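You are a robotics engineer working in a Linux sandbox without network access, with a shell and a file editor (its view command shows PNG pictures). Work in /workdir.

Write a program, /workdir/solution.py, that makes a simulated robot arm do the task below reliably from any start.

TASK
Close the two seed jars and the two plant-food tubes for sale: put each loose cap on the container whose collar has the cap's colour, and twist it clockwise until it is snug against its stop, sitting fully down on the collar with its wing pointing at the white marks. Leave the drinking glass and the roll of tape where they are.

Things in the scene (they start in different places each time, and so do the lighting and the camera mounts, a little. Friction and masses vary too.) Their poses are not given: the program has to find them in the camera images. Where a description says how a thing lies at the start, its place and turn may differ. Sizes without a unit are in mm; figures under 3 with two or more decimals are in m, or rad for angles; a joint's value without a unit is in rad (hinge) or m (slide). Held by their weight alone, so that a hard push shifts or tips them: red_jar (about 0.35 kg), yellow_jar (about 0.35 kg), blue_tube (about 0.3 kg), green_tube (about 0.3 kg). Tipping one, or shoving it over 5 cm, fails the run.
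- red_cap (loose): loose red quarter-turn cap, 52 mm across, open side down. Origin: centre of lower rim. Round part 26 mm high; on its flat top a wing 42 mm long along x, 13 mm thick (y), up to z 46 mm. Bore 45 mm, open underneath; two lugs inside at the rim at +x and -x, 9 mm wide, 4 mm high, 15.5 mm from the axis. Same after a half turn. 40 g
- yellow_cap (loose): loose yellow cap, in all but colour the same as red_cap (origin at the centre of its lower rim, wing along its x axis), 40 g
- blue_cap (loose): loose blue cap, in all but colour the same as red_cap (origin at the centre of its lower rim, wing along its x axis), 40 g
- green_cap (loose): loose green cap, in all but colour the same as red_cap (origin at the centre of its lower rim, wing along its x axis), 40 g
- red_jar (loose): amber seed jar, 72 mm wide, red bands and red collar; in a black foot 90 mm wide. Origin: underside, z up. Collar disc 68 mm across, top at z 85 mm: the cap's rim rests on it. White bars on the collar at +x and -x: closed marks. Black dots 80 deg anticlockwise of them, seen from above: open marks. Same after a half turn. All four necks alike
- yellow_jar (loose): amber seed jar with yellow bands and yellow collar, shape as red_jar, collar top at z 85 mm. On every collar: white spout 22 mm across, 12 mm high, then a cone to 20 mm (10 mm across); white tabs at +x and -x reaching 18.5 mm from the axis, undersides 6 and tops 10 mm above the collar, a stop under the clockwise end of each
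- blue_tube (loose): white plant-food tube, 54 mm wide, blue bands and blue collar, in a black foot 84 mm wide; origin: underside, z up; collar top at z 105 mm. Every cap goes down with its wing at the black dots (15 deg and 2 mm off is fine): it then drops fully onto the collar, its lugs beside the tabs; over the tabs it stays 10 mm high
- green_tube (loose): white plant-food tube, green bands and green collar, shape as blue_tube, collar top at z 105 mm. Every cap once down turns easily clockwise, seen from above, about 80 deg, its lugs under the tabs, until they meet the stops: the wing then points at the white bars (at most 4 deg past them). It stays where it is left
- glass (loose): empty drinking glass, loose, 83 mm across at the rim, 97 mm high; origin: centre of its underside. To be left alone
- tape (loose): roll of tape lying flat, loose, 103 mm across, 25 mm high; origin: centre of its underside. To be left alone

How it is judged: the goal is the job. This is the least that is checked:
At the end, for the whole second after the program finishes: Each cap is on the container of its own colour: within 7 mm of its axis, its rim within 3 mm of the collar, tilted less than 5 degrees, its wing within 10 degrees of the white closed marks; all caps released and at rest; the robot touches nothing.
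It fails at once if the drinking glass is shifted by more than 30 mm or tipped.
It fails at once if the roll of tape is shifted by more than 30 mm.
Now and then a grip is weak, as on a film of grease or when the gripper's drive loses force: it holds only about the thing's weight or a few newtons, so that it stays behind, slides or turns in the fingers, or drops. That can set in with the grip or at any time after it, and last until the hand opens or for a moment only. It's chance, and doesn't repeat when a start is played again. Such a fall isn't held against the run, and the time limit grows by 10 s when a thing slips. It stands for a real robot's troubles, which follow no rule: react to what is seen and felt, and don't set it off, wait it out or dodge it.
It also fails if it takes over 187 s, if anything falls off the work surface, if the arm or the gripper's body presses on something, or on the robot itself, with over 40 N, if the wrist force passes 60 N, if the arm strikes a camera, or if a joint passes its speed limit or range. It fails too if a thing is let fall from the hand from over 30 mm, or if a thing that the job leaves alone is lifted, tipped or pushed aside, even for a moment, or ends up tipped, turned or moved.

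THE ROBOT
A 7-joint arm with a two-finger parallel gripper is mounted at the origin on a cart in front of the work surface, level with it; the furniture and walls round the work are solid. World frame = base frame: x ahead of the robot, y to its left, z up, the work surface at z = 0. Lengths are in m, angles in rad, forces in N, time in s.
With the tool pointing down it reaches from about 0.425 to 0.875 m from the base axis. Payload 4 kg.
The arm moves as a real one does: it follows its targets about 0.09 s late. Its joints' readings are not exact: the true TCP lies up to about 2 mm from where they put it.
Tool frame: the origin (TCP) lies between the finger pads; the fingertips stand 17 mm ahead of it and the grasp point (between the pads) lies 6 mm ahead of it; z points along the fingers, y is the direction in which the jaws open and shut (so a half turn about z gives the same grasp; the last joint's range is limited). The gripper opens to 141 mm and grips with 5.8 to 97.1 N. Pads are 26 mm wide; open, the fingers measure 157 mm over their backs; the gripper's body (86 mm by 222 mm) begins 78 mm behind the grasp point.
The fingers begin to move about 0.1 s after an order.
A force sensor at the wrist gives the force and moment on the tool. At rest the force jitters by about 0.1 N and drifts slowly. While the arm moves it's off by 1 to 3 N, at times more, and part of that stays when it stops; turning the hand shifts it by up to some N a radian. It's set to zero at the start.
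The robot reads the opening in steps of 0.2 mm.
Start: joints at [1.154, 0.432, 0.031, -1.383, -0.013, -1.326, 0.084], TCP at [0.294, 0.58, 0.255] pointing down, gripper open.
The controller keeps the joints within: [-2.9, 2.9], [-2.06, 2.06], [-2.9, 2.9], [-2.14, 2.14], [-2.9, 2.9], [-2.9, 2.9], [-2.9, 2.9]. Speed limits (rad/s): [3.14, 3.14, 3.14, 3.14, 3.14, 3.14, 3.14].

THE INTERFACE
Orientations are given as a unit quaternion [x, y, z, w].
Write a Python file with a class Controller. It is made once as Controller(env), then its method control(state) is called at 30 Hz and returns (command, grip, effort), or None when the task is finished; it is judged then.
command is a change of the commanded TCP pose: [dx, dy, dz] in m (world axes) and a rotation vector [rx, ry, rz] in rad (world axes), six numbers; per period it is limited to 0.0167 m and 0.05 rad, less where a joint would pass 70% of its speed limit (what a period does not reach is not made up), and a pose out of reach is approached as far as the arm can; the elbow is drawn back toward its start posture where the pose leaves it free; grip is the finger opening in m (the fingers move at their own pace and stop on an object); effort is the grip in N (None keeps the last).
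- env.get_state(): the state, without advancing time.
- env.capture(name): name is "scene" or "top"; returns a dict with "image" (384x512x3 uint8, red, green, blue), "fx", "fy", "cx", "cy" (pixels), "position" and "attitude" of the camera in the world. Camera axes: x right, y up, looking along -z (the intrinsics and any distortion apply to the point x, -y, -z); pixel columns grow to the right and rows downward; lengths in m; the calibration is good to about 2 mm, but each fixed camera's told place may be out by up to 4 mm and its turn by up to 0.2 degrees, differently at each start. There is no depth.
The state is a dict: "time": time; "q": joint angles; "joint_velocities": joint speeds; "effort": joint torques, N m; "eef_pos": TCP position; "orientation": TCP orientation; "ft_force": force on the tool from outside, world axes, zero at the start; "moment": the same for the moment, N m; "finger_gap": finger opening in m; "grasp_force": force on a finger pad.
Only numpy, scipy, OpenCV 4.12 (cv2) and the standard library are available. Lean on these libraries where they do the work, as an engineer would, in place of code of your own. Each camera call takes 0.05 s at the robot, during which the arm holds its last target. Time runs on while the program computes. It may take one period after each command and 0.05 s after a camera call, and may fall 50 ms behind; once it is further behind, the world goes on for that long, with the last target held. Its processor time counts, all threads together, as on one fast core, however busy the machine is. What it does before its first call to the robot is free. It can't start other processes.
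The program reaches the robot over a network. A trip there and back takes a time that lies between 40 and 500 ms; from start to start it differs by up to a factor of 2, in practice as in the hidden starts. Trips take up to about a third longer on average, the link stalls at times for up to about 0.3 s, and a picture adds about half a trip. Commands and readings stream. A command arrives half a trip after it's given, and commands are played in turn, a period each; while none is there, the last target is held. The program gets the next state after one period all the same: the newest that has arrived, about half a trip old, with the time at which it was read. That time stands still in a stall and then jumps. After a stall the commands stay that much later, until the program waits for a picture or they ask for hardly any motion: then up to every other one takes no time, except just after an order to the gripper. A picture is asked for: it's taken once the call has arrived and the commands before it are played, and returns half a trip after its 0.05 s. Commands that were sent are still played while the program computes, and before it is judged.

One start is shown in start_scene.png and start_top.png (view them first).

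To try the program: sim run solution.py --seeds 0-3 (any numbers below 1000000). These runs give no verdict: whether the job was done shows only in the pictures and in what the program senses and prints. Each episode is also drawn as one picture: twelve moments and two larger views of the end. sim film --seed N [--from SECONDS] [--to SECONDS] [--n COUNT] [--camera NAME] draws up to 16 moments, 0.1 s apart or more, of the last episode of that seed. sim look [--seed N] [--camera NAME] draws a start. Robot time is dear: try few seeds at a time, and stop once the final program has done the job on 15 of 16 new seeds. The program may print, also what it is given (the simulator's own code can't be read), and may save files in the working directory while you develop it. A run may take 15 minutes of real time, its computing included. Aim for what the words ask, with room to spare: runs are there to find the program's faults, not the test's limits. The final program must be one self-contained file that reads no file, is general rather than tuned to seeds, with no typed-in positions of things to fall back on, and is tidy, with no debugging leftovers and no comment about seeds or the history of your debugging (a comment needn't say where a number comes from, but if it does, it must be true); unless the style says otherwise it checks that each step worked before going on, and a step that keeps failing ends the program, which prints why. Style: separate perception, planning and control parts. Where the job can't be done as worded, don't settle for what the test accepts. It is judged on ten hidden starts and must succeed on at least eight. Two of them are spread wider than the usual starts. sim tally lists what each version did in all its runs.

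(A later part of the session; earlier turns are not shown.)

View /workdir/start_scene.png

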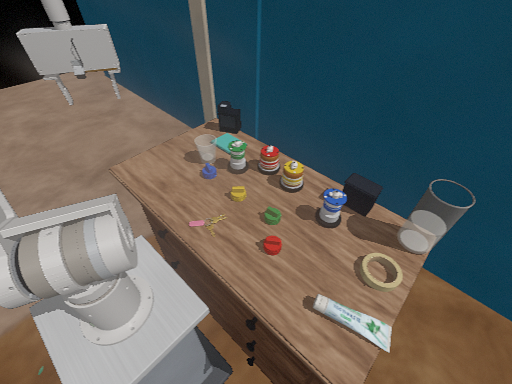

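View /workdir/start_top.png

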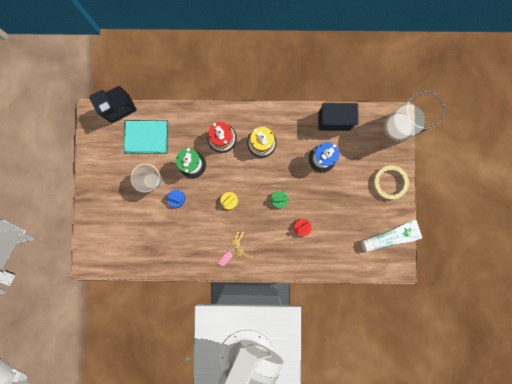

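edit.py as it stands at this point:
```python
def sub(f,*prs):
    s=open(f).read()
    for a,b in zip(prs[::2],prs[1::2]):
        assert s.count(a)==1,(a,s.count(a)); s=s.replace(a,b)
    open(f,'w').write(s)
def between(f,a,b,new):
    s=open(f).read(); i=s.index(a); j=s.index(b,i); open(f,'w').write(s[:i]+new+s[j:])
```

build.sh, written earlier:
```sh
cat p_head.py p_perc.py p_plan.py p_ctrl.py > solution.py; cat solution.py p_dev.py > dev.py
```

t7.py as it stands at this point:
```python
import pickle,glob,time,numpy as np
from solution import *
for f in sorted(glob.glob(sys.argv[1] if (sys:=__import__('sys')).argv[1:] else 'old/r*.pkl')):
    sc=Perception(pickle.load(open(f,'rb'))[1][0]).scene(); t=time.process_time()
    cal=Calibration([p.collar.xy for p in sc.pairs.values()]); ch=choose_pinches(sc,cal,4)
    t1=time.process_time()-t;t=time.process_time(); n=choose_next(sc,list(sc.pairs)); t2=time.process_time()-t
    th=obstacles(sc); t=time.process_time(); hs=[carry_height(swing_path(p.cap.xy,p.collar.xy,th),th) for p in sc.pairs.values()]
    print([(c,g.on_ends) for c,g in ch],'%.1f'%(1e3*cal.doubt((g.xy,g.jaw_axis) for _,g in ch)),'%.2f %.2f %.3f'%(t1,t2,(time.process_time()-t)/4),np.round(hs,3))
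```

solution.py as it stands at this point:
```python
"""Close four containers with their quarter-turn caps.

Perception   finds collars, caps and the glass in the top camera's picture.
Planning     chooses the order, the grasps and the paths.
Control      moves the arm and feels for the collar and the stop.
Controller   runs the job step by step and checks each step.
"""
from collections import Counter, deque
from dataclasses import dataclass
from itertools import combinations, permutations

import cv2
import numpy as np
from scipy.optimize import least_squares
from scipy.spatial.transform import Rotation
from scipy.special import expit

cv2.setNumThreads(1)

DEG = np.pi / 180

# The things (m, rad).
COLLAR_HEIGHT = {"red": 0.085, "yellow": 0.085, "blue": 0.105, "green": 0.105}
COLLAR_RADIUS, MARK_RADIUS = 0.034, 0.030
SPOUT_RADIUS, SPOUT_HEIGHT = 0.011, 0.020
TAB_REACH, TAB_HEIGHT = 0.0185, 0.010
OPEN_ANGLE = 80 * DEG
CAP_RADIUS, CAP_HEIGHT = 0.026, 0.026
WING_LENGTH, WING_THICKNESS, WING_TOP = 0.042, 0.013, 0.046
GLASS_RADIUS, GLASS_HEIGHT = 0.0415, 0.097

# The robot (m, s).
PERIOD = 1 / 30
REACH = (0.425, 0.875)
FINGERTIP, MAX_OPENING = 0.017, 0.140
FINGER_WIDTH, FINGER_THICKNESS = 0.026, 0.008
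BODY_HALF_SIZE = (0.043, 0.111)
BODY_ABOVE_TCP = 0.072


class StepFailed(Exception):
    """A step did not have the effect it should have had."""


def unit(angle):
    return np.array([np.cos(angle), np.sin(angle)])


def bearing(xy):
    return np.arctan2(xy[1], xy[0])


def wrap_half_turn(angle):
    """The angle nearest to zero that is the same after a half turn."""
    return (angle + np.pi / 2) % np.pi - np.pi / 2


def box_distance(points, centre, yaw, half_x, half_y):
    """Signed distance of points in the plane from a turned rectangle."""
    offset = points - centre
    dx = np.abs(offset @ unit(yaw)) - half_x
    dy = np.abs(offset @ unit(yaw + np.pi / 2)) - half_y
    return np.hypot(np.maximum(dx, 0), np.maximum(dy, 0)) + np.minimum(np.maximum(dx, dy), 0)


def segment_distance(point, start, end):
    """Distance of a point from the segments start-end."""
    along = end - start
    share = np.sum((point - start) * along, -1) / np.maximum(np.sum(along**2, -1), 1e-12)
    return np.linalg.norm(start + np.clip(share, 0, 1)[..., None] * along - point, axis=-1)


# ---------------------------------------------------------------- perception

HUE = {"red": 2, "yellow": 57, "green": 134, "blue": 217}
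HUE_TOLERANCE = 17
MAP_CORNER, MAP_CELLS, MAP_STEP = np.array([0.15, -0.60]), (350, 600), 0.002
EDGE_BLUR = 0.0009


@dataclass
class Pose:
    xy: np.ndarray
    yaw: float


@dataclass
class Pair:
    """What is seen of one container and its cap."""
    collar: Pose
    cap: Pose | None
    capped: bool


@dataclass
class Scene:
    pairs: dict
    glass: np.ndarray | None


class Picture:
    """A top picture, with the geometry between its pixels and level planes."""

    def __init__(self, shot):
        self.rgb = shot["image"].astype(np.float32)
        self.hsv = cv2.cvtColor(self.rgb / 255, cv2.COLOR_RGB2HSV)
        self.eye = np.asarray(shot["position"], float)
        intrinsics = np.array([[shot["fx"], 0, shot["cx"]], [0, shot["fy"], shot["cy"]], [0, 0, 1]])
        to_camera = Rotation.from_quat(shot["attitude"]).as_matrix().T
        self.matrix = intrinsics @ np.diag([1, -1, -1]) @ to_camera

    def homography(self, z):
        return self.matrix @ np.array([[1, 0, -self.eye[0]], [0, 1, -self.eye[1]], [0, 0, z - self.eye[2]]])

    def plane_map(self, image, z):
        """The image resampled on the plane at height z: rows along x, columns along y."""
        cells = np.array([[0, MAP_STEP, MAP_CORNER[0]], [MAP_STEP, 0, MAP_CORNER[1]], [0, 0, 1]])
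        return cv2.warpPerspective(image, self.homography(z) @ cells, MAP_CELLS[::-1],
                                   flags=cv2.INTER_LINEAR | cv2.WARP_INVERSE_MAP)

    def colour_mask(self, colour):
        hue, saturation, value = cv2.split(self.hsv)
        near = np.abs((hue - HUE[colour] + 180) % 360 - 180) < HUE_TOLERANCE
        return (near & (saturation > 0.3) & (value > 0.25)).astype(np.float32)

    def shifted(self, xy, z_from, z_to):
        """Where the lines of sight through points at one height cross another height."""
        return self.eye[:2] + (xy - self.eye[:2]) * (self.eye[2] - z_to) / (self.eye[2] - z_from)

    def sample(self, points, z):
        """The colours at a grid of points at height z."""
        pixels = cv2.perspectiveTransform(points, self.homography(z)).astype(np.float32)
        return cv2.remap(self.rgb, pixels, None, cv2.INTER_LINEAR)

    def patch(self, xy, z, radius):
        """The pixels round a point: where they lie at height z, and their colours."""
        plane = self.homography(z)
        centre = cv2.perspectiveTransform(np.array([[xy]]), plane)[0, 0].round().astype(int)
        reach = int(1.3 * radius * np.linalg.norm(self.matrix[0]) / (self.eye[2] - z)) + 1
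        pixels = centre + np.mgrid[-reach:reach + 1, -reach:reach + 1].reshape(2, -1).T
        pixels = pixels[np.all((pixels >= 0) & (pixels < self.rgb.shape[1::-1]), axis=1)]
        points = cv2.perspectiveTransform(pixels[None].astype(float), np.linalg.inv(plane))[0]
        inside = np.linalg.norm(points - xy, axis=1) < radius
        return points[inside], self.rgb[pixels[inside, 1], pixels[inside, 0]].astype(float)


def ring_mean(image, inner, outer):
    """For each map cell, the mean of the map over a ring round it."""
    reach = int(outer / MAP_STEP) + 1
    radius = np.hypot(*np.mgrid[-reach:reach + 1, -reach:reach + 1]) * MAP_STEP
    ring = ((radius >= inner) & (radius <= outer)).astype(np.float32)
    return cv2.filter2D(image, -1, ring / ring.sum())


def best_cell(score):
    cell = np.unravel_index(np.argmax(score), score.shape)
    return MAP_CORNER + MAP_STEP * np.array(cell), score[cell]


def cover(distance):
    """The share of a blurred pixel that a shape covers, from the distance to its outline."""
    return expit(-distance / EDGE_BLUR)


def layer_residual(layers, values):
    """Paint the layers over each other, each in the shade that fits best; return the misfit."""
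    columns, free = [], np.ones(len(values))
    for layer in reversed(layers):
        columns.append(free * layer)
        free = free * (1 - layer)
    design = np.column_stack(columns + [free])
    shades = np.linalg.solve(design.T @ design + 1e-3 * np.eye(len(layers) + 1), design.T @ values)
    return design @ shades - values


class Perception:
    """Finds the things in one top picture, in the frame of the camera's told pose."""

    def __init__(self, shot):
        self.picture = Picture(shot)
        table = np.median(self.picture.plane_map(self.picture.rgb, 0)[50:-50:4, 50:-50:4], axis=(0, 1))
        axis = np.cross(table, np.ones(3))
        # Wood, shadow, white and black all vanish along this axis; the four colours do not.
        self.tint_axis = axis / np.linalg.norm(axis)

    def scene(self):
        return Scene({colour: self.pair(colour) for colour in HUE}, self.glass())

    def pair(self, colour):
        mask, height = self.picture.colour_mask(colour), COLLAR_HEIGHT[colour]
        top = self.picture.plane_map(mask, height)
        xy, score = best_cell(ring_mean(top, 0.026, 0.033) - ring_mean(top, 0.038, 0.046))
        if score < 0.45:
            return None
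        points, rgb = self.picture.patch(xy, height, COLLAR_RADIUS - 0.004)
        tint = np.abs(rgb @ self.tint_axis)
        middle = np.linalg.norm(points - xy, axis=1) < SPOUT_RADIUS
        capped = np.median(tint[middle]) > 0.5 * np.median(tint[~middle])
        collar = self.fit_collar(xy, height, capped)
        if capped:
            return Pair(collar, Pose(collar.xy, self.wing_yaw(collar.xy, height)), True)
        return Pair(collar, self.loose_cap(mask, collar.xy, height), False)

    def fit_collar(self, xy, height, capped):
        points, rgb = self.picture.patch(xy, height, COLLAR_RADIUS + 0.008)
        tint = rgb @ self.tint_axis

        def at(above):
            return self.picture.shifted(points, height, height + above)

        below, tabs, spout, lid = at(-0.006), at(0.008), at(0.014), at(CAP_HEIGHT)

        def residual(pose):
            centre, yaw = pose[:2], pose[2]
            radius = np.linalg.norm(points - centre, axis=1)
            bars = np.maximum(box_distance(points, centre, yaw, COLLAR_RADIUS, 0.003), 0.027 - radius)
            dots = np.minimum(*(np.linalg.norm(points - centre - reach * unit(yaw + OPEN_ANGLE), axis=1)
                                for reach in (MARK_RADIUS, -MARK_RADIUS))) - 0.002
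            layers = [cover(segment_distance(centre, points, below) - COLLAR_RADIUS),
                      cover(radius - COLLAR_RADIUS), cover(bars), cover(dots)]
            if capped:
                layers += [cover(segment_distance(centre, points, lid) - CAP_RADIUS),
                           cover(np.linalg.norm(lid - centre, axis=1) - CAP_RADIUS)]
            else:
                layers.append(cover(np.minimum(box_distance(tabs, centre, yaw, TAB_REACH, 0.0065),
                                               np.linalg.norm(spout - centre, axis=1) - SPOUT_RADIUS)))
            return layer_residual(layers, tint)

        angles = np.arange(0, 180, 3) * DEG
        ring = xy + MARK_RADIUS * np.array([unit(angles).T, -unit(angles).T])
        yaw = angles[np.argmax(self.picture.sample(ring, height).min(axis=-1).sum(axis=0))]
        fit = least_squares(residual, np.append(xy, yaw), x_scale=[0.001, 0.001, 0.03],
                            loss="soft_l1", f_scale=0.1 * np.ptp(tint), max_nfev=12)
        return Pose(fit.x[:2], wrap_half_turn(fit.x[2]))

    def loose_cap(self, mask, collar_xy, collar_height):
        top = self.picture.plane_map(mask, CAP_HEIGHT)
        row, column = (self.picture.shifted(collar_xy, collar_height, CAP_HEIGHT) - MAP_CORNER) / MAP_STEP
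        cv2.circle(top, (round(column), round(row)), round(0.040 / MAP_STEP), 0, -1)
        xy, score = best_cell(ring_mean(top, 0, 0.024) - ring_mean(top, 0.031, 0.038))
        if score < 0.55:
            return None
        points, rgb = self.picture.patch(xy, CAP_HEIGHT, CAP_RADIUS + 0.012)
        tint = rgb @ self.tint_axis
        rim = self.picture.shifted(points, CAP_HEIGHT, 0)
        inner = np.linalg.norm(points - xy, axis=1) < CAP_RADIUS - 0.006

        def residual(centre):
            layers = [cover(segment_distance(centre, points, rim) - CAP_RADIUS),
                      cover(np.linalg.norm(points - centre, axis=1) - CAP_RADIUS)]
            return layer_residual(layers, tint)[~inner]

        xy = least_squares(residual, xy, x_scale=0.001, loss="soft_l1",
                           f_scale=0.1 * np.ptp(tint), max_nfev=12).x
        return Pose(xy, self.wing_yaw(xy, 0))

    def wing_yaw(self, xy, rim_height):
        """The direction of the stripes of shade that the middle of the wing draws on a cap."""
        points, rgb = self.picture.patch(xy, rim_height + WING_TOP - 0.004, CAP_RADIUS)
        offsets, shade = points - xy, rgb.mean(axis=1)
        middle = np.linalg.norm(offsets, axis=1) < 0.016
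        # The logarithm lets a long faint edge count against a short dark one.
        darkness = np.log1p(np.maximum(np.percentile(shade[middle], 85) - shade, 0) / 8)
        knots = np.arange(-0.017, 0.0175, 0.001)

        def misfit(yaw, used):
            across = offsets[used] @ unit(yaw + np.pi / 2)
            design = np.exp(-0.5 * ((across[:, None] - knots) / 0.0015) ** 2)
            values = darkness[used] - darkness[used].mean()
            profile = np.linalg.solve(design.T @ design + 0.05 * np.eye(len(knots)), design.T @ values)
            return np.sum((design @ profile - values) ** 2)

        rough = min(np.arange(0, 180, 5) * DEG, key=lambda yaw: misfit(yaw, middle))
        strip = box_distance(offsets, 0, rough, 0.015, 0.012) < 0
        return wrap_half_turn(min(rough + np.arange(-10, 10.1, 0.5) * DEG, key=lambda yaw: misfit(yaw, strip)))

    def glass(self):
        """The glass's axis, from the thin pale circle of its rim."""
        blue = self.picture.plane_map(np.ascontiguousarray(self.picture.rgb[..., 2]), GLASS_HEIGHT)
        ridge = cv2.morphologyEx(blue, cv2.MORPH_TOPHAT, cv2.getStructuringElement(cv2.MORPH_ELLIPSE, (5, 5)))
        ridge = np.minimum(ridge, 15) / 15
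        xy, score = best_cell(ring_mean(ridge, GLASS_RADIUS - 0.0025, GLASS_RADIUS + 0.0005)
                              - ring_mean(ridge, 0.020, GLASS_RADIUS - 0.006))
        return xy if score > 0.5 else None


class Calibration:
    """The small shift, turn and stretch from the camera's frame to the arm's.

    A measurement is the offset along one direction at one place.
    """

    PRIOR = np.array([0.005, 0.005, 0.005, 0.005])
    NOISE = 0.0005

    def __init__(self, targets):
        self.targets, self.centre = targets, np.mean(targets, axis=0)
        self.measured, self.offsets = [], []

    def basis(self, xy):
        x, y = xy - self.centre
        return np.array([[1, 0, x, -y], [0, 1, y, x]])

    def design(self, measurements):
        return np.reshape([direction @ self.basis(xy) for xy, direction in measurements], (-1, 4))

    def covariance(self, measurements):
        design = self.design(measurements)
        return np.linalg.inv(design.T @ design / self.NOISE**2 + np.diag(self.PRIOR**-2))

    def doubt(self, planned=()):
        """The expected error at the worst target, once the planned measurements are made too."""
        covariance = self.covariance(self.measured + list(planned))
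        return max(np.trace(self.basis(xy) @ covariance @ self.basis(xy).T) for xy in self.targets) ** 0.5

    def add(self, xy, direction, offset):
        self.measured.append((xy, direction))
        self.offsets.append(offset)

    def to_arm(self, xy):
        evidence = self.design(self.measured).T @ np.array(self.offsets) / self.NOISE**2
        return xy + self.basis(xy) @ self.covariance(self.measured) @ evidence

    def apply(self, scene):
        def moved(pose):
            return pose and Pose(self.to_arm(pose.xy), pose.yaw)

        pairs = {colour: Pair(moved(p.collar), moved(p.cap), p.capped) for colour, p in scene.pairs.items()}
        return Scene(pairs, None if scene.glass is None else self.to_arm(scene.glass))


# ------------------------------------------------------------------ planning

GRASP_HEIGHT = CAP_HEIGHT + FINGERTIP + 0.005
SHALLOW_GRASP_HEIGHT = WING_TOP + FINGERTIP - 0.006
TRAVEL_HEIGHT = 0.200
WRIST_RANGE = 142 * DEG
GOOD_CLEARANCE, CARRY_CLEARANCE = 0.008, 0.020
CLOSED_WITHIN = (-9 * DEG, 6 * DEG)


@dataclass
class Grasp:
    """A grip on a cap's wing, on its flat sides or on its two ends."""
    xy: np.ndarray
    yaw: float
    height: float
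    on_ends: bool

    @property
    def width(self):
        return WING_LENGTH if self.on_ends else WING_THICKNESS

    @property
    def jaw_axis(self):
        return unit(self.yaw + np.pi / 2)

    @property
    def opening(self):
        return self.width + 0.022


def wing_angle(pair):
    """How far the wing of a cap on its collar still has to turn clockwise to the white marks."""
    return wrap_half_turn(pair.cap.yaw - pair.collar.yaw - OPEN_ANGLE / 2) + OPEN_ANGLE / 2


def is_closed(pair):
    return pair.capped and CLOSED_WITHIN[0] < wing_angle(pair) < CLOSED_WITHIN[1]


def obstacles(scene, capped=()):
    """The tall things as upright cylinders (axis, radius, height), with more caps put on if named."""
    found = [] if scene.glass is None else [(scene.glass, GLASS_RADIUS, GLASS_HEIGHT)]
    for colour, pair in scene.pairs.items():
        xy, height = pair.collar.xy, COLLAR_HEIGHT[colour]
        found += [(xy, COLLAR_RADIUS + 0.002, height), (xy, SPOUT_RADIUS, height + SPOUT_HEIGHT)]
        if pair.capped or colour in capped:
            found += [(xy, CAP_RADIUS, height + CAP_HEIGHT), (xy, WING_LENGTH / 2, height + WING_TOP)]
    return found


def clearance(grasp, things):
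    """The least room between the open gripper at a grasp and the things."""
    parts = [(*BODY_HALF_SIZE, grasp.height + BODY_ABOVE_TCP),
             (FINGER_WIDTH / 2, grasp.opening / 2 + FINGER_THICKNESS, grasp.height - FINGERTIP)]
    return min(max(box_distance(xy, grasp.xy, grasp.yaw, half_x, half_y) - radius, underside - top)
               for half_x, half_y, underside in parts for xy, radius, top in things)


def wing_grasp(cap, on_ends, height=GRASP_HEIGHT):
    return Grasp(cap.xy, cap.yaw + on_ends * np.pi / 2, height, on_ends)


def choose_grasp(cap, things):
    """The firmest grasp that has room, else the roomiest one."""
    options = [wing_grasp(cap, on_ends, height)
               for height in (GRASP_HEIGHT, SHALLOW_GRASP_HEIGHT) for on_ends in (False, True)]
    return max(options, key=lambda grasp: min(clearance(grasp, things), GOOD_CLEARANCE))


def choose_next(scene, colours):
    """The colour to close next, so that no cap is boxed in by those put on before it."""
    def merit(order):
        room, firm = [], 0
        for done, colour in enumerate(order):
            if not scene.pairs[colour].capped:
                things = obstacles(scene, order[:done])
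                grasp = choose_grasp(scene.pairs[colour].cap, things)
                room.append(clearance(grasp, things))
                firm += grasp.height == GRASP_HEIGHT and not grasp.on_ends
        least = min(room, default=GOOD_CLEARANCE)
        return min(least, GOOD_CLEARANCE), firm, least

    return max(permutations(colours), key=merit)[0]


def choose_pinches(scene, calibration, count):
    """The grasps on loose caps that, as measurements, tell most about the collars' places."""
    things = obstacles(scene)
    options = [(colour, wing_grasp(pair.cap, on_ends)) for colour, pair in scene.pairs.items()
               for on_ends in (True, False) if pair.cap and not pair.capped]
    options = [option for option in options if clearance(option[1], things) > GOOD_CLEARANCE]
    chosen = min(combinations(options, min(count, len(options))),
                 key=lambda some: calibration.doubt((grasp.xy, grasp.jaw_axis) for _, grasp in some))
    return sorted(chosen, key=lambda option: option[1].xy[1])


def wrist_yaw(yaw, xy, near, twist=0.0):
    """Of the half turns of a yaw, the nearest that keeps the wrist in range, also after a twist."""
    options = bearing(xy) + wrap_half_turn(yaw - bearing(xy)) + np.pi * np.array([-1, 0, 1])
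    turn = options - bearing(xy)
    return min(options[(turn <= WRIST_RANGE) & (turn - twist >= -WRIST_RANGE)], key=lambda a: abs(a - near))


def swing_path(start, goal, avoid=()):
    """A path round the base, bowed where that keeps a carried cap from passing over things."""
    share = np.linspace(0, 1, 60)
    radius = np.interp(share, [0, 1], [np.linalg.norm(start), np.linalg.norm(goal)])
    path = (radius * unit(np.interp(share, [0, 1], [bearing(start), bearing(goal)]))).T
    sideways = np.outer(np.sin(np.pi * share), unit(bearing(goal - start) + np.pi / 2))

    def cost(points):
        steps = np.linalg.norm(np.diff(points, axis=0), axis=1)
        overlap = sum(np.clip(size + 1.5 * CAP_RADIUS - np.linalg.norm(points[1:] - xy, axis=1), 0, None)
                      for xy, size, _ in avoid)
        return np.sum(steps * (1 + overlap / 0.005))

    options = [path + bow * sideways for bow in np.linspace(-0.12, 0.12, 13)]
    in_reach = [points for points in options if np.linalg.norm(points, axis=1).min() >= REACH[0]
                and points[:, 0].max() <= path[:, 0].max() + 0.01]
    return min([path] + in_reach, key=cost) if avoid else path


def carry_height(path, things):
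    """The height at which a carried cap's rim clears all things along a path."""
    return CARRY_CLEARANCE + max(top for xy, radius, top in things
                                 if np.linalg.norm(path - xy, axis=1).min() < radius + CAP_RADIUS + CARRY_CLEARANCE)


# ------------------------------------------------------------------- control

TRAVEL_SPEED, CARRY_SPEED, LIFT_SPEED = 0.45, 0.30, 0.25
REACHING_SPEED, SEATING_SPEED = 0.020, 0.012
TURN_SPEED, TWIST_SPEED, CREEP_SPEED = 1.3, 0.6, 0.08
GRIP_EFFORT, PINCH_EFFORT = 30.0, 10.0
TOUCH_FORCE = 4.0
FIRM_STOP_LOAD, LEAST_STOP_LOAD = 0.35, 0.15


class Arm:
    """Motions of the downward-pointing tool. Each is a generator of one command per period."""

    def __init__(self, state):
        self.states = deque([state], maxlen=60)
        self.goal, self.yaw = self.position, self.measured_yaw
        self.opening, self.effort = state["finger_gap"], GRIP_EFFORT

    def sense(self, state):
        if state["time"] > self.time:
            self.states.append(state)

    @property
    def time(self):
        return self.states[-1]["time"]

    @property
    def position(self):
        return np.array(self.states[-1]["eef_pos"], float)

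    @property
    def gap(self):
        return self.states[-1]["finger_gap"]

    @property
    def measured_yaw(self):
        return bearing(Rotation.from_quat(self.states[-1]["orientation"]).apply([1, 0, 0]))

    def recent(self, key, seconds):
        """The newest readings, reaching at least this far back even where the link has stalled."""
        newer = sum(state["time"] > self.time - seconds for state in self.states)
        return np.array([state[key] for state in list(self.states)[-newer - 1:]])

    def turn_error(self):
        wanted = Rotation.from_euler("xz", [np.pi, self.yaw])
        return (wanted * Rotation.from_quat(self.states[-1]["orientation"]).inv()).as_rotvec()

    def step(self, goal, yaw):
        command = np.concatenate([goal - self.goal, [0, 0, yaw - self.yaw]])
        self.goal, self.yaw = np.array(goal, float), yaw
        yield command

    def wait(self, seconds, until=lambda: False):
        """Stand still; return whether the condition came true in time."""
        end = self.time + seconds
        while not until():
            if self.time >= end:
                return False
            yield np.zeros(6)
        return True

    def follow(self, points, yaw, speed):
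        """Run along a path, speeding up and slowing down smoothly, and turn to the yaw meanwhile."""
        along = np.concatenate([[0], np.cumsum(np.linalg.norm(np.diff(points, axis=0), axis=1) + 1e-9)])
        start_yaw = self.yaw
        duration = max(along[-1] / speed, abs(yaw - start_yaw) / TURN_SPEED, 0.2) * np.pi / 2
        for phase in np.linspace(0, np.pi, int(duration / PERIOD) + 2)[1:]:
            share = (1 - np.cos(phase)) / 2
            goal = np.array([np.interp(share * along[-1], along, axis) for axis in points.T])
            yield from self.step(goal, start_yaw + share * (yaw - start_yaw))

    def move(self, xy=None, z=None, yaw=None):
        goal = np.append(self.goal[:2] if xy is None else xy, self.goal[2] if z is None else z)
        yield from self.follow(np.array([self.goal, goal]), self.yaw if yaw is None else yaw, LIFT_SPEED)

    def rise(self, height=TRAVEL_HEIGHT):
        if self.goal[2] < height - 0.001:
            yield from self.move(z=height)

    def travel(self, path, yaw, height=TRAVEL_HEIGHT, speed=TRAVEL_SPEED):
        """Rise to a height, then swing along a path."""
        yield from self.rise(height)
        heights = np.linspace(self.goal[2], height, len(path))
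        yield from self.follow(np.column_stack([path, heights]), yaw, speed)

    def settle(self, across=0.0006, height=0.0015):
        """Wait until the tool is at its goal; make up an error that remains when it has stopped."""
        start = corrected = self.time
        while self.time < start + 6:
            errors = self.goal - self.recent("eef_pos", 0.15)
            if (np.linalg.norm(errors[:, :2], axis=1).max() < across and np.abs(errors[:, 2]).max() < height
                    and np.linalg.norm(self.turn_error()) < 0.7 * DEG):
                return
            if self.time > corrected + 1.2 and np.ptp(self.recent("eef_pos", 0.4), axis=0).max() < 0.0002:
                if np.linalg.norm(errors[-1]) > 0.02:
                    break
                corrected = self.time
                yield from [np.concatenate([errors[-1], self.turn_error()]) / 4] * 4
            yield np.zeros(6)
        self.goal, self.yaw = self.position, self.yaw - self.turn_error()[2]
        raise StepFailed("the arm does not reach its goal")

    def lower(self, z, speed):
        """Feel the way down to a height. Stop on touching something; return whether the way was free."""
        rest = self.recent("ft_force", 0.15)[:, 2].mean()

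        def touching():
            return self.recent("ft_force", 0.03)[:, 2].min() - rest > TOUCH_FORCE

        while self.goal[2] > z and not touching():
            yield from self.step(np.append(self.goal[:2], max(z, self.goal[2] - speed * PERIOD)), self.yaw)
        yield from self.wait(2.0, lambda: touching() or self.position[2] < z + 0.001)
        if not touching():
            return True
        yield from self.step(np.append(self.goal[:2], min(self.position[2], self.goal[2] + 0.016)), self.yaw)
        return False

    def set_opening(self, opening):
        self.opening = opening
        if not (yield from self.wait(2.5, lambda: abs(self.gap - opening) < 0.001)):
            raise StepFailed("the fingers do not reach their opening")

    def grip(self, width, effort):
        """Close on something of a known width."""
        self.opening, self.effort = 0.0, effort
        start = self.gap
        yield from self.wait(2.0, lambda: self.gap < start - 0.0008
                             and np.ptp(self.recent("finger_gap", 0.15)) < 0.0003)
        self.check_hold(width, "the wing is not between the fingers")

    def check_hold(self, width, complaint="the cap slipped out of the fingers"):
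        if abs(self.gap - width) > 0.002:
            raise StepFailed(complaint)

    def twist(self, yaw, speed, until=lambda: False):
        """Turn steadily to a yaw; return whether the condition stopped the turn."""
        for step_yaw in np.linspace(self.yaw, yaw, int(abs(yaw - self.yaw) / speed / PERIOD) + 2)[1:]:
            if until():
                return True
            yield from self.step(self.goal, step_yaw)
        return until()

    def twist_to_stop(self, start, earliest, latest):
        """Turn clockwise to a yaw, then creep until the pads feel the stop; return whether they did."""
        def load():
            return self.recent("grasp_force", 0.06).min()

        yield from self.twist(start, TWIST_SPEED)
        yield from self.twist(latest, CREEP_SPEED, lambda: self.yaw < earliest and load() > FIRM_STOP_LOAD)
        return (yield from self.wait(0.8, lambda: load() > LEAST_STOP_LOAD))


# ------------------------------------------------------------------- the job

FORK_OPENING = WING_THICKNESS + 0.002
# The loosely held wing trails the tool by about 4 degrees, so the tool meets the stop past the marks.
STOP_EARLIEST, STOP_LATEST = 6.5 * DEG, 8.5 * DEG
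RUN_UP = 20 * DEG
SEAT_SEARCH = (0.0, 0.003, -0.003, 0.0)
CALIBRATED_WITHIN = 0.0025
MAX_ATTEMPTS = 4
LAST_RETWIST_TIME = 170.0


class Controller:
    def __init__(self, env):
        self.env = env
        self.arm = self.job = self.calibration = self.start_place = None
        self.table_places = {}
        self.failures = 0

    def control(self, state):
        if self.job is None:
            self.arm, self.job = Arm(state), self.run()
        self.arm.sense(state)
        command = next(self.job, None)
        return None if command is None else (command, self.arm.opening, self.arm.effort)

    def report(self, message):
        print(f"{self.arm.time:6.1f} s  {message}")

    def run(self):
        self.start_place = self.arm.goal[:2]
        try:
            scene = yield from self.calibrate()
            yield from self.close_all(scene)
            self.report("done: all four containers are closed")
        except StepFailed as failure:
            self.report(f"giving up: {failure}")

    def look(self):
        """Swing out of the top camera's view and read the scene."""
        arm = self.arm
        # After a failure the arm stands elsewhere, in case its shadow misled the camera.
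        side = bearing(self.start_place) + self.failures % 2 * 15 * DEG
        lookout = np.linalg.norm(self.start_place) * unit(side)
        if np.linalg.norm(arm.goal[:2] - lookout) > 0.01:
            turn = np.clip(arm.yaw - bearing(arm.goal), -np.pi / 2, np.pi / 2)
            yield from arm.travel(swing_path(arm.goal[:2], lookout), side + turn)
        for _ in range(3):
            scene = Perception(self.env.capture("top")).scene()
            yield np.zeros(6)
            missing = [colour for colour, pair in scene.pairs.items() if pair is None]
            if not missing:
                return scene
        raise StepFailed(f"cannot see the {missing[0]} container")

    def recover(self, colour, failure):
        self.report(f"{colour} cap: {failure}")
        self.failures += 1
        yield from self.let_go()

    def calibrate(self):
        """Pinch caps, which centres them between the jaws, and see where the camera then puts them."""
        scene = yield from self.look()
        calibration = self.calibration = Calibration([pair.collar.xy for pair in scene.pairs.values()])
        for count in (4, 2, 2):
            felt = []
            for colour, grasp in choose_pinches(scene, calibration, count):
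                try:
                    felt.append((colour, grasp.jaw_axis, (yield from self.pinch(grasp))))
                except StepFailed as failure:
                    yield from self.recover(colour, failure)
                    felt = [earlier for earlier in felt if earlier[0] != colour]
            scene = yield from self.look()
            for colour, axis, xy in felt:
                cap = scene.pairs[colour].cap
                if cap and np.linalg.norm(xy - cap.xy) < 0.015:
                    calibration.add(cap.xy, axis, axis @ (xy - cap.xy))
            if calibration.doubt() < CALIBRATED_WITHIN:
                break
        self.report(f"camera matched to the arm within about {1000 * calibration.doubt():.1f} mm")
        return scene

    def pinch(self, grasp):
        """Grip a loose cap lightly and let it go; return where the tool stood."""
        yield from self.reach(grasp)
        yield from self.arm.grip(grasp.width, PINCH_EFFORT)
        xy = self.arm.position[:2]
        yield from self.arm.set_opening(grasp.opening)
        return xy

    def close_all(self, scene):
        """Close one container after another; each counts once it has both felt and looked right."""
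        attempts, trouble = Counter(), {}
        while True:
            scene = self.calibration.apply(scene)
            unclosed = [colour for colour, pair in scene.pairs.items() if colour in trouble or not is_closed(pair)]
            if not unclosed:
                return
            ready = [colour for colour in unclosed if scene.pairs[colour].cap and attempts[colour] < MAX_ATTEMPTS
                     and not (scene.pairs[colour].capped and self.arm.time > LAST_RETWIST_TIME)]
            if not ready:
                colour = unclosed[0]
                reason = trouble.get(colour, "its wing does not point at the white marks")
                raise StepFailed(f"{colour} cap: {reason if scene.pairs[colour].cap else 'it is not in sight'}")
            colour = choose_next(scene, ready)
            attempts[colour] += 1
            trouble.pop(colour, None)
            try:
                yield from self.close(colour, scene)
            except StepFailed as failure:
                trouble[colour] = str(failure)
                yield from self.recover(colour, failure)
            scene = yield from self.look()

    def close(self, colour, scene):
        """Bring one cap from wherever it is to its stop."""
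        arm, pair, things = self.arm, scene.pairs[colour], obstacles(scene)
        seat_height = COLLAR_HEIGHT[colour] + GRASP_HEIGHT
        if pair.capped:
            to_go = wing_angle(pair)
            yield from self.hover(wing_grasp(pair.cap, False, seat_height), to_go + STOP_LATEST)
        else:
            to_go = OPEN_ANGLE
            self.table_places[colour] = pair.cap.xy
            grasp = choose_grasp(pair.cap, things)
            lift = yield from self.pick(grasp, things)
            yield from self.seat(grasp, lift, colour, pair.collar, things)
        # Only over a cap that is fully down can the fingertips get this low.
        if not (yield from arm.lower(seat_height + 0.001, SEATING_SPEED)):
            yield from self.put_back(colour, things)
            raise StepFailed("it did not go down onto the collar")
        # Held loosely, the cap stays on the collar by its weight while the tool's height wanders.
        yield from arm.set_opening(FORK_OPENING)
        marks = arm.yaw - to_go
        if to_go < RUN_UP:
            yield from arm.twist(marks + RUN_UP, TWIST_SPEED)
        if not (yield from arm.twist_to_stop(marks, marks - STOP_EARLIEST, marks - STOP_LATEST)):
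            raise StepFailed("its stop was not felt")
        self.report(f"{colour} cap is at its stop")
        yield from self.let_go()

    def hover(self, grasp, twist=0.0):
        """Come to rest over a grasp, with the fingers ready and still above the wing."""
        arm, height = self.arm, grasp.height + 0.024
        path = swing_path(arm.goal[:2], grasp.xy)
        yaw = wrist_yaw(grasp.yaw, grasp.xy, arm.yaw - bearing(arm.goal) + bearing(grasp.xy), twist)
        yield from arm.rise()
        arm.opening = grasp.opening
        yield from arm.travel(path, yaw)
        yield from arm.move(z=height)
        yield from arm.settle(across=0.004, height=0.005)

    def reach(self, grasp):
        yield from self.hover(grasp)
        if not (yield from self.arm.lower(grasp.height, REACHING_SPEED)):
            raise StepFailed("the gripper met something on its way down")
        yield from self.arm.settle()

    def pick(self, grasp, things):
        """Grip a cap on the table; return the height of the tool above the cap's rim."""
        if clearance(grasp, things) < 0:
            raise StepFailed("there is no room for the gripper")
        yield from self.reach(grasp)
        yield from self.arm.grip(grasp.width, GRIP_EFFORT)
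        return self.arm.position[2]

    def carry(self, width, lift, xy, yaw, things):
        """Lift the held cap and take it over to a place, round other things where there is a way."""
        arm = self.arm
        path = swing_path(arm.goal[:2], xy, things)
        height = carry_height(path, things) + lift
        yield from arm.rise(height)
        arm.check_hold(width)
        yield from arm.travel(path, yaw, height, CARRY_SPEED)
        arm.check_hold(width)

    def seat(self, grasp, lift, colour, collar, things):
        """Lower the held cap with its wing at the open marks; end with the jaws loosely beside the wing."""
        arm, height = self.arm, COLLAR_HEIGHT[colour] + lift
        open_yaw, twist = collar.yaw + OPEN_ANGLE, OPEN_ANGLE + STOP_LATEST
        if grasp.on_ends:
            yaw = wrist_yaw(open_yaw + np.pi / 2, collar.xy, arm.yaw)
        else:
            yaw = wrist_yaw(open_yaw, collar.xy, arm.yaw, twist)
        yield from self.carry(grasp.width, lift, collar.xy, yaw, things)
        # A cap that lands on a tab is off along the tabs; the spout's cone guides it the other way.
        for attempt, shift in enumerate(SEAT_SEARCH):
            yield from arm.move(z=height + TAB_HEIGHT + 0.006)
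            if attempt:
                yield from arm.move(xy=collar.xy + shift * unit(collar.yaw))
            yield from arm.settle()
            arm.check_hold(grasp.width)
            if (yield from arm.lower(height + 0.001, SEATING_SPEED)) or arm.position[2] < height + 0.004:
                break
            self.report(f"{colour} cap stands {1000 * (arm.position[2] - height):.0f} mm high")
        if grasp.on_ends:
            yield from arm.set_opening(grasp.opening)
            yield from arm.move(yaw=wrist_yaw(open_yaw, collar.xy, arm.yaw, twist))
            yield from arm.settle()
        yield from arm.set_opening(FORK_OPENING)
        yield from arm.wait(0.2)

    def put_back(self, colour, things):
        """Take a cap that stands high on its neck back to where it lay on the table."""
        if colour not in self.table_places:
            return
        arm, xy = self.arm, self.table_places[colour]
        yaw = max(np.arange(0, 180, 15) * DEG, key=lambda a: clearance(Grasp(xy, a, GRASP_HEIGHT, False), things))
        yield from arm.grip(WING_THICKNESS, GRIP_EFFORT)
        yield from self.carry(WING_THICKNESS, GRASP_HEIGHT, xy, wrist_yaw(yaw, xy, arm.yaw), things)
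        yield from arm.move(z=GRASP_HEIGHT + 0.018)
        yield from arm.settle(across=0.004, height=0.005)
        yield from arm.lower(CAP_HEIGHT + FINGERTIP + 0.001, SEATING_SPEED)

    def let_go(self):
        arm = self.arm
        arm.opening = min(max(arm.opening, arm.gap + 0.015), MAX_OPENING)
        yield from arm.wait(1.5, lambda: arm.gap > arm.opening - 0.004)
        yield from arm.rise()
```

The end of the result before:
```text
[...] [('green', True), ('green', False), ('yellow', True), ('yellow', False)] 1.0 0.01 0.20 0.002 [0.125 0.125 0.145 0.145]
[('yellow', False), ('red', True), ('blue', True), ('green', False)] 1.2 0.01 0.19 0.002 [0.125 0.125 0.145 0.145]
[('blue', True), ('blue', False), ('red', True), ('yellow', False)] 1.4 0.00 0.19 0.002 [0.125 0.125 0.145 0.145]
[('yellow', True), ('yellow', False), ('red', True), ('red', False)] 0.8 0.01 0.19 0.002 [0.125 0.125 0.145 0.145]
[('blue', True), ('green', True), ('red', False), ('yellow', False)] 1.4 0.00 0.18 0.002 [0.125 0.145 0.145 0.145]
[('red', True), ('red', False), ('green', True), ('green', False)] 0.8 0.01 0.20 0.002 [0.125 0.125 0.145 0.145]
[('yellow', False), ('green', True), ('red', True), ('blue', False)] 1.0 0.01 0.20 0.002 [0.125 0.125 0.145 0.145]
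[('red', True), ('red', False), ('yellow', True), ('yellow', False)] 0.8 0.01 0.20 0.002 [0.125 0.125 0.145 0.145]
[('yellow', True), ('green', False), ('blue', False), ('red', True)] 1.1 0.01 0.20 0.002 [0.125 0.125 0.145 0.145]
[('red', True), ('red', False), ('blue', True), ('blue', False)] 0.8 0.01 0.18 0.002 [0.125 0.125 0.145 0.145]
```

```bash
cd /workdir; cp dev.py inj.py; cat >> inj.py <<'E'
_B2=Controller
class Controller(_B2):
    n=0
    def seat(s,grasp,lift,colour,collar,things):
        s.n+=1
        if s.n==1: collar=Pose(collar.xy+0.0055*unit(collar.yaw),collar.yaw); print('inject offset')
        if s.n==2: collar=Pose(collar.xy,collar.yaw-70*DEG); print('inject yaw')
        if s.n==4:
            print('inject short twist'); o=s.arm.twist_to_stop
            def f(a,b,c):
                s.arm.twist_to_stop=o; yield from s.arm.twist(a+35*DEG,.6); yield from s.arm.wait(.5); return True
            s.arm.twist_to_stop=f
        yield from super().seat(grasp,lift,colour,collar,things)
E
sim run inj.py --seeds 6
```

```bash
cd /workdir; sim run dev.py --seeds 4,11 2>&1 || (sim run dev.py --seeds 4; sim run dev.py --seeds 11)
```

```text
seed 6: ran (166.38 s, 1.7 s of it while the program computed)
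  peaks (forces smoothed over 0.04 s; joint_speed as a share of its limit): {'wrist_N': 28.8, 'joint_speed': 0.55}
  printed:
      36.2 s  camera matched to the arm within about 1.0 mm
    inject offset
      46.2 s  red cap stands 10 mm high
      48.5 s  red cap stands 10 mm high
      55.7 s  red cap is at its stop
    inject yaw
      70.5 s  yellow cap stands 10 mm high
      72.7 s  yellow cap stands 10 mm high
      75.5 s  yellow cap stands 10 mm high
      78.0 s  yellow cap stands 10 mm high
      84.9 s  yellow cap: it did not go down onto the collar
      94.4 s  yellow cap: the cap slipped out of the fingers
    inject short twist
     109.3 s  yellow cap is at its stop
     121.8 s  yellow cap is at its stop
     141.2 s  green cap is at its stop
     160.8 s  blue cap is at its stop
     164.9 s  done: all four containers are closed
    /workdir/data/r26359.pkl [[1.4, 2.2], [1.3, 2.7], [0.9, 1.6], [1.0, 2.1]] r[W-2.5] y[W-3.2] g[W-1.6] b[W-3.0]
seed 6 drawn, picture: /workdir/pics/film_24_6.png
1 run
```

```text
seed 4: ran (115.63 s, 1.18 s of it while the program computed)
  peaks (forces smoothed over 0.04 s; joint_speed as a share of its limit): {'wrist_N': 8.58, 'joint_speed': 0.43}
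  printed:
      34.6 s  camera matched to the arm within about 0.8 mm
      50.0 s  red cap is at its stop
      72.2 s  yellow cap is at its stop
      91.6 s  green cap is at its stop
     110.3 s  blue cap is at its stop
     114.2 s  done: all four containers are closed
    /workdir/data/r1807.pkl [[7.7, -2.0], [5.4, 0.2], [7.2, -0.7], [6.5, 0.2]] r[W-3.2] y[W-2.9] g[W-1.7] b[W-5.6]
seed 11: ran (125.77 s, 1.44 s of it while the program computed)
  peaks (forces smoothed over 0.04 s; joint_speed as a share of its limit): {'wrist_N': 10.6, 'joint_speed': 0.42}
  printed:
      35.4 s  camera matched to the arm within about 0.8 mm
      52.4 s  yellow cap is at its stop
      72.8 s  green cap is at its stop
      93.2 s  blue cap is at its stop
     119.8 s  red cap is at its stop
     124.2 s  done: all four containers are closed
    /workdir/data/r59801.pkl [[6.7, 0.8], [6.8, 0.2], [6.5, 1.4], [7.5, -0.0]] r[W-2.0] y[W-2.5] g[W-4.4] b[W-4.9]
seed 4 drawn, picture: /workdir/pics/film_26_4.png
seed 11 drawn, picture: /workdir/pics/film_26_11.png
2 run
```

```bash
cd /workdir; python3 - <<'E'
import pickle,glob
for f in glob.glob('old/r*.pkl')+glob.glob('data/r*.pkl'):
    log=pickle.load(open(f,'rb'))[0]; cur=[]
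    for l in log:
        if l[3]==0: cur.append(l[4])
        elif cur:
            k=[i for i,s in enumerate(cur) if s['grasp_force']>8]
            if k:
                w=[s for s in cur[k[0]+2:] if s['grasp_force']<8]
                if w: print(f,'grip %.1f weak %.1f-%.1f z %.3f force %.1f gap end %.1f'%(cur[k[0]]['time'],w[0]['time'],w[-1]['time'],w[0]['eef_pos'][2],w[min(3,len(w)-1)]['grasp_force'],cur[-1]['finger_gap']*1e3))
            else: print(f,'never',cur[0]['time'])
            cur=[]
E
python3 - <<'E'
import os; os.chdir('/workdir')
from edit import *
sub('p_ctrl.py','= 0.020, 0.012','= 0.016, 0.012','''            if not unclosed:
                return
''','''            if not unclosed:
                return scene
''','''            yield from self.close_all(scene)
            self.report("done: all four containers are closed")
''','''            scene = yield from self.close_all(scene)
            angles = ", ".join(f"{colour} {-wing_angle(pair) / DEG:.0f}" for colour, pair in scene.pairs.items())
            self.report(f"done; degrees of each wing past its marks: {angles}")
''')
E
sh build.sh; sed -n '70,420p' solution.py; awk 'length>120' solution.py; python3 -m pyflakes solution.py
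```

```text
old/r26359.pkl never 55.375
old/r26359.pkl never 65.1167
old/r26359.pkl never 75.1083
old/r26359.pkl never 84.9667
old/r64316.pkl grip 40.1 weak 40.4-41.2 z 0.048 force 3.4 gap end 0.5
old/r64316.pkl grip 70.7 weak 71.0-77.5 z 0.048 force 5.3 gap end 12.9
old/r28873.pkl never 25.5167
old/r1807.pkl grip 58.2 weak 58.3-58.6 z 0.148 force 7.1 gap end 0.5
old/r1807.pkl grip 83.1 weak 85.3-85.3 z 0.202 force 2.7 gap end 12.8
old/r1807.pkl grip 154.2 weak 154.3-154.4 z 0.168 force 3.5 gap end 0.5
old/r59801.pkl grip 102.9 weak 103.2-104.0 z 0.047 force 1.5 gap end 0.5
data/r26359.pkl grip 79.7 weak 80.2-80.2 z 0.139 force 3.2 gap end 12.8
data/r26359.pkl grip 93.4 weak 93.6-94.3 z 0.048 force 2.3 gap end 0.5
    return np.linalg.norm(start + np.clip(share, 0, 1)[..., None] * along - point, axis=-1)


# ---------------------------------------------------------------- perception

HUE = {"red": 2, "yellow": 57, "green": 134, "blue": 217}
HUE_TOLERANCE = 17
MAP_CORNER, MAP_CELLS, MAP_STEP = np.array([0.15, -0.60]), (350, 600), 0.002
EDGE_BLUR = 0.0009


@dataclass
class Pose:
    xy: np.ndarray
    yaw: float


@dataclass
class Pair:
    """What is seen of one container and its cap."""
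    collar: Pose
    cap: Pose | None
    capped: bool


@dataclass
class Scene:
    pairs: dict
    glass: np.ndarray | None


class Picture:
    """A top picture, with the geometry between its pixels and level planes."""

    def __init__(self, shot):
        self.rgb = shot["image"].astype(np.float32)
        self.hsv = cv2.cvtColor(self.rgb / 255, cv2.COLOR_RGB2HSV)
        self.eye = np.asarray(shot["position"], float)
        intrinsics = np.array([[shot["fx"], 0, shot["cx"]], [0, shot["fy"], shot["cy"]], [0, 0, 1]])
        to_camera = Rotation.from_quat(shot["attitude"]).as_matrix().T
        self.matrix = intrinsics @ np.diag([1, -1, -1]) @ to_camera

    def homography(self, z):
        return self.matrix @ np.array([[1, 0, -self.eye[0]], [0, 1, -self.eye[1]], [0, 0, z - self.eye[2]]])

    def plane_map(self, image, z):
        """The image resampled on the plane at height z: rows along x, columns along y."""
        cells = np.array([[0, MAP_STEP, MAP_CORNER[0]], [MAP_STEP, 0, MAP_CORNER[1]], [0, 0, 1]])
        return cv2.warpPerspective(image, self.homography(z) @ cells, MAP_CELLS[::-1],
                                   flags=cv2.INTER_LINEAR | cv2.WARP_INVERSE_MAP)

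    def colour_mask(self, colour):
        hue, saturation, value = cv2.split(self.hsv)
        near = np.abs((hue - HUE[colour] + 180) % 360 - 180) < HUE_TOLERANCE
        return (near & (saturation > 0.3) & (value > 0.25)).astype(np.float32)

    def shifted(self, xy, z_from, z_to):
        """Where the lines of sight through points at one height cross another height."""
        return self.eye[:2] + (xy - self.eye[:2]) * (self.eye[2] - z_to) / (self.eye[2] - z_from)

    def sample(self, points, z):
        """The colours at a grid of points at height z."""
        pixels = cv2.perspectiveTransform(points, self.homography(z)).astype(np.float32)
        return cv2.remap(self.rgb, pixels, None, cv2.INTER_LINEAR)

    def patch(self, xy, z, radius):
        """The pixels round a point: where they lie at height z, and their colours."""
        plane = self.homography(z)
        centre = cv2.perspectiveTransform(np.array([[xy]]), plane)[0, 0].round().astype(int)
        reach = int(1.3 * radius * np.linalg.norm(self.matrix[0]) / (self.eye[2] - z)) + 1
        pixels = centre + np.mgrid[-reach:reach + 1, -reach:reach + 1].reshape(2, -1).T
        pixels = pixels[np.all((pixels >= 0) & (pixels < self.rgb.shape[1::-1]), axis=1)]
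        points = cv2.perspectiveTransform(pixels[None].astype(float), np.linalg.inv(plane))[0]
        inside = np.linalg.norm(points - xy, axis=1) < radius
        return points[inside], self.rgb[pixels[inside, 1], pixels[inside, 0]].astype(float)


def ring_mean(image, inner, outer):
    """For each map cell, the mean of the map over a ring round it."""
    reach = int(outer / MAP_STEP) + 1
    radius = np.hypot(*np.mgrid[-reach:reach + 1, -reach:reach + 1]) * MAP_STEP
    ring = ((radius >= inner) & (radius <= outer)).astype(np.float32)
    return cv2.filter2D(image, -1, ring / ring.sum())


def best_cell(score):
    cell = np.unravel_index(np.argmax(score), score.shape)
    return MAP_CORNER + MAP_STEP * np.array(cell), score[cell]


def cover(distance):
    """The share of a blurred pixel that a shape covers, from the distance to its outline."""
    return expit(-distance / EDGE_BLUR)


def layer_residual(layers, values):
    """Paint the layers over each other, each in the shade that fits best; return the misfit."""
    columns, free = [], np.ones(len(values))
    for layer in reversed(layers):
        columns.append(free * layer)
        free = free * (1 - layer)
    design = np.column_stack(columns + [free])
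    shades = np.linalg.solve(design.T @ design + 1e-3 * np.eye(len(layers) + 1), design.T @ values)
    return design @ shades - values


class Perception:
    """Finds the things in one top picture, in the frame of the camera's told pose."""

    def __init__(self, shot):
        self.picture = Picture(shot)
        table = np.median(self.picture.plane_map(self.picture.rgb, 0)[50:-50:4, 50:-50:4], axis=(0, 1))
        axis = np.cross(table, np.ones(3))
        # Wood, shadow, white and black all vanish along this axis; the four colours do not.
        self.tint_axis = axis / np.linalg.norm(axis)

    def scene(self):
        return Scene({colour: self.pair(colour) for colour in HUE}, self.glass())

    def pair(self, colour):
        mask, height = self.picture.colour_mask(colour), COLLAR_HEIGHT[colour]
        top = self.picture.plane_map(mask, height)
        xy, score = best_cell(ring_mean(top, 0.026, 0.033) - ring_mean(top, 0.038, 0.046))
        if score < 0.45:
            return None
        points, rgb = self.picture.patch(xy, height, COLLAR_RADIUS - 0.004)
        tint = np.abs(rgb @ self.tint_axis)
        middle = np.linalg.norm(points - xy, axis=1) < SPOUT_RADIUS
        capped = np.median(tint[middle]) > 0.5 * np.median(tint[~middle])
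        collar = self.fit_collar(xy, height, capped)
        if capped:
            return Pair(collar, Pose(collar.xy, self.wing_yaw(collar.xy, height)), True)
        return Pair(collar, self.loose_cap(mask, collar.xy, height), False)

    def fit_collar(self, xy, height, capped):
        points, rgb = self.picture.patch(xy, height, COLLAR_RADIUS + 0.008)
        tint = rgb @ self.tint_axis

        def at(above):
            return self.picture.shifted(points, height, height + above)

        below, tabs, spout, lid = at(-0.006), at(0.008), at(0.014), at(CAP_HEIGHT)

        def residual(pose):
            centre, yaw = pose[:2], pose[2]
            radius = np.linalg.norm(points - centre, axis=1)
            bars = np.maximum(box_distance(points, centre, yaw, COLLAR_RADIUS, 0.003), 0.027 - radius)
            dots = np.minimum(*(np.linalg.norm(points - centre - reach * unit(yaw + OPEN_ANGLE), axis=1)
                                for reach in (MARK_RADIUS, -MARK_RADIUS))) - 0.002
            layers = [cover(segment_distance(centre, points, below) - COLLAR_RADIUS),
                      cover(radius - COLLAR_RADIUS), cover(bars), cover(dots)]
            if capped:
                layers += [cover(segment_distance(centre, points, lid) - CAP_RADIUS),
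                           cover(np.linalg.norm(lid - centre, axis=1) - CAP_RADIUS)]
            else:
                layers.append(cover(np.minimum(box_distance(tabs, centre, yaw, TAB_REACH, 0.0065),
                                               np.linalg.norm(spout - centre, axis=1) - SPOUT_RADIUS)))
            return layer_residual(layers, tint)

        angles = np.arange(0, 180, 3) * DEG
        ring = xy + MARK_RADIUS * np.array([unit(angles).T, -unit(angles).T])
        yaw = angles[np.argmax(self.picture.sample(ring, height).min(axis=-1).sum(axis=0))]
        fit = least_squares(residual, np.append(xy, yaw), x_scale=[0.001, 0.001, 0.03],
                            loss="soft_l1", f_scale=0.1 * np.ptp(tint), max_nfev=12)
        return Pose(fit.x[:2], wrap_half_turn(fit.x[2]))

    def loose_cap(self, mask, collar_xy, collar_height):
        top = self.picture.plane_map(mask, CAP_HEIGHT)
        row, column = (self.picture.shifted(collar_xy, collar_height, CAP_HEIGHT) - MAP_CORNER) / MAP_STEP
        cv2.circle(top, (round(column), round(row)), round(0.040 / MAP_STEP), 0, -1)
        xy, score = best_cell(ring_mean(top, 0, 0.024) - ring_mean(top, 0.031, 0.038))
        if score < 0.55:
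            return None
        points, rgb = self.picture.patch(xy, CAP_HEIGHT, CAP_RADIUS + 0.012)
        tint = rgb @ self.tint_axis
        rim = self.picture.shifted(points, CAP_HEIGHT, 0)
        inner = np.linalg.norm(points - xy, axis=1) < CAP_RADIUS - 0.006

        def residual(centre):
            layers = [cover(segment_distance(centre, points, rim) - CAP_RADIUS),
                      cover(np.linalg.norm(points - centre, axis=1) - CAP_RADIUS)]
            return layer_residual(layers, tint)[~inner]

        xy = least_squares(residual, xy, x_scale=0.001, loss="soft_l1",
                           f_scale=0.1 * np.ptp(tint), max_nfev=12).x
        return Pose(xy, self.wing_yaw(xy, 0))

    def wing_yaw(self, xy, rim_height):
        """The direction of the stripes of shade that the middle of the wing draws on a cap."""
        points, rgb = self.picture.patch(xy, rim_height + WING_TOP - 0.004, CAP_RADIUS)
        offsets, shade = points - xy, rgb.mean(axis=1)
        middle = np.linalg.norm(offsets, axis=1) < 0.016
        # The logarithm lets a long faint edge count against a short dark one.
        darkness = np.log1p(np.maximum(np.percentile(shade[middle], 85) - shade, 0) / 8)
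        knots = np.arange(-0.017, 0.0175, 0.001)

        def misfit(yaw, used):
            across = offsets[used] @ unit(yaw + np.pi / 2)
            design = np.exp(-0.5 * ((across[:, None] - knots) / 0.0015) ** 2)
            values = darkness[used] - darkness[used].mean()
            profile = np.linalg.solve(design.T @ design + 0.05 * np.eye(len(knots)), design.T @ values)
            return np.sum((design @ profile - values) ** 2)

        rough = min(np.arange(0, 180, 5) * DEG, key=lambda yaw: misfit(yaw, middle))
        strip = box_distance(offsets, 0, rough, 0.015, 0.012) < 0
        return wrap_half_turn(min(rough + np.arange(-10, 10.1, 0.5) * DEG, key=lambda yaw: misfit(yaw, strip)))

    def glass(self):
        """The glass's axis, from the thin pale circle of its rim."""
        blue = self.picture.plane_map(np.ascontiguousarray(self.picture.rgb[..., 2]), GLASS_HEIGHT)
        ridge = cv2.morphologyEx(blue, cv2.MORPH_TOPHAT, cv2.getStructuringElement(cv2.MORPH_ELLIPSE, (5, 5)))
        ridge = np.minimum(ridge, 15) / 15
        xy, score = best_cell(ring_mean(ridge, GLASS_RADIUS - 0.0025, GLASS_RADIUS + 0.0005)
                              - ring_mean(ridge, 0.020, GLASS_RADIUS - 0.006))
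        return xy if score > 0.5 else None


class Calibration:
    """The small shift, turn and stretch from the camera's frame to the arm's.

    A measurement is the offset along one direction at one place.
    """

    PRIOR = np.array([0.005, 0.005, 0.005, 0.005])
    NOISE = 0.0005

    def __init__(self, targets):
        self.targets, self.centre = targets, np.mean(targets, axis=0)
        self.measured, self.offsets = [], []

    def basis(self, xy):
        x, y = xy - self.centre
        return np.array([[1, 0, x, -y], [0, 1, y, x]])

    def design(self, measurements):
        return np.reshape([direction @ self.basis(xy) for xy, direction in measurements], (-1, 4))

    def covariance(self, measurements):
        design = self.design(measurements)
        return np.linalg.inv(design.T @ design / self.NOISE**2 + np.diag(self.PRIOR**-2))

    def doubt(self, planned=()):
        """The expected error at the worst target, once the planned measurements are made too."""
        covariance = self.covariance(self.measured + list(planned))
        return max(np.trace(self.basis(xy) @ covariance @ self.basis(xy).T) for xy in self.targets) ** 0.5

    def add(self, xy, direction, offset):
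        self.measured.append((xy, direction))
        self.offsets.append(offset)

    def to_arm(self, xy):
        evidence = self.design(self.measured).T @ np.array(self.offsets) / self.NOISE**2
        return xy + self.basis(xy) @ self.covariance(self.measured) @ evidence

    def apply(self, scene):
        def moved(pose):
            return pose and Pose(self.to_arm(pose.xy), pose.yaw)

        pairs = {colour: Pair(moved(p.collar), moved(p.cap), p.capped) for colour, p in scene.pairs.items()}
        return Scene(pairs, None if scene.glass is None else self.to_arm(scene.glass))


# ------------------------------------------------------------------ planning

GRASP_HEIGHT = CAP_HEIGHT + FINGERTIP + 0.005
SHALLOW_GRASP_HEIGHT = WING_TOP + FINGERTIP - 0.006
TRAVEL_HEIGHT = 0.200
WRIST_RANGE = 142 * DEG
GOOD_CLEARANCE, CARRY_CLEARANCE = 0.008, 0.020
CLOSED_WITHIN = (-9 * DEG, 6 * DEG)


@dataclass
class Grasp:
    """A grip on a cap's wing, on its flat sides or on its two ends."""
    xy: np.ndarray
    yaw: float
    height: float
    on_ends: bool

    @property
    def width(self):
        return WING_LENGTH if self.on_ends else WING_THICKNESS

    @property
    def jaw_axis(self):
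        return unit(self.yaw + np.pi / 2)

    @property
    def opening(self):
        return self.width + 0.022


def wing_angle(pair):
    """How far the wing of a cap on its collar still has to turn clockwise to the white marks."""
    return wrap_half_turn(pair.cap.yaw - pair.collar.yaw - OPEN_ANGLE / 2) + OPEN_ANGLE / 2


def is_closed(pair):
    return pair.capped and CLOSED_WITHIN[0] < wing_angle(pair) < CLOSED_WITHIN[1]


def obstacles(scene, capped=()):
    """The tall things as upright cylinders (axis, radius, height), with more caps put on if named."""
    found = [] if scene.glass is None else [(scene.glass, GLASS_RADIUS, GLASS_HEIGHT)]
    for colour, pair in scene.pairs.items():
        xy, height = pair.collar.xy, COLLAR_HEIGHT[colour]
        found += [(xy, COLLAR_RADIUS + 0.002, height), (xy, SPOUT_RADIUS, height + SPOUT_HEIGHT)]
        if pair.capped or colour in capped:
            found += [(xy, CAP_RADIUS, height + CAP_HEIGHT), (xy, WING_LENGTH / 2, height + WING_TOP)]
    return found


def clearance(grasp, things):
    """The least room between the open gripper at a grasp and the things."""
    parts = [(*BODY_HALF_SIZE, grasp.height + BODY_ABOVE_TCP),
             (FINGER_WIDTH / 2, grasp.opening / 2 + FINGER_THICKNESS, grasp.height - FINGERTIP)]
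    return min(max(box_distance(xy, grasp.xy, grasp.yaw, half_x, half_y) - radius, underside - top)
               for half_x, half_y, underside in parts for xy, radius, top in things)


def wing_grasp(cap, on_ends, height=GRASP_HEIGHT):
    return Grasp(cap.xy, cap.yaw + on_ends * np.pi / 2, height, on_ends)


def choose_grasp(cap, things):
    """The firmest grasp that has room, else the roomiest one."""
    options = [wing_grasp(cap, on_ends, height)
               for height in (GRASP_HEIGHT, SHALLOW_GRASP_HEIGHT) for on_ends in (False, True)]
    return max(options, key=lambda grasp: min(clearance(grasp, things), GOOD_CLEARANCE))


def choose_next(scene, colours):
    """The colour to close next, so that no cap is boxed in by those put on before it."""
    def merit(order):
        room, firm = [], 0
        for done, colour in enumerate(order):
            if not scene.pairs[colour].capped:
                things = obstacles(scene, order[:done])
                grasp = choose_grasp(scene.pairs[colour].cap, things)
                room.append(clearance(grasp, things))
                firm += grasp.height == GRASP_HEIGHT and not grasp.on_ends
        least = min(room, default=GOOD_CLEARANCE)
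        return min(least, GOOD_CLEARANCE), firm, least

    return max(permutations(colours), key=merit)[0]


def choose_pinches(scene, calibration, count):
    """The grasps on loose caps that, as measurements, tell most about the collars' places."""
    things = obstacles(scene)
```

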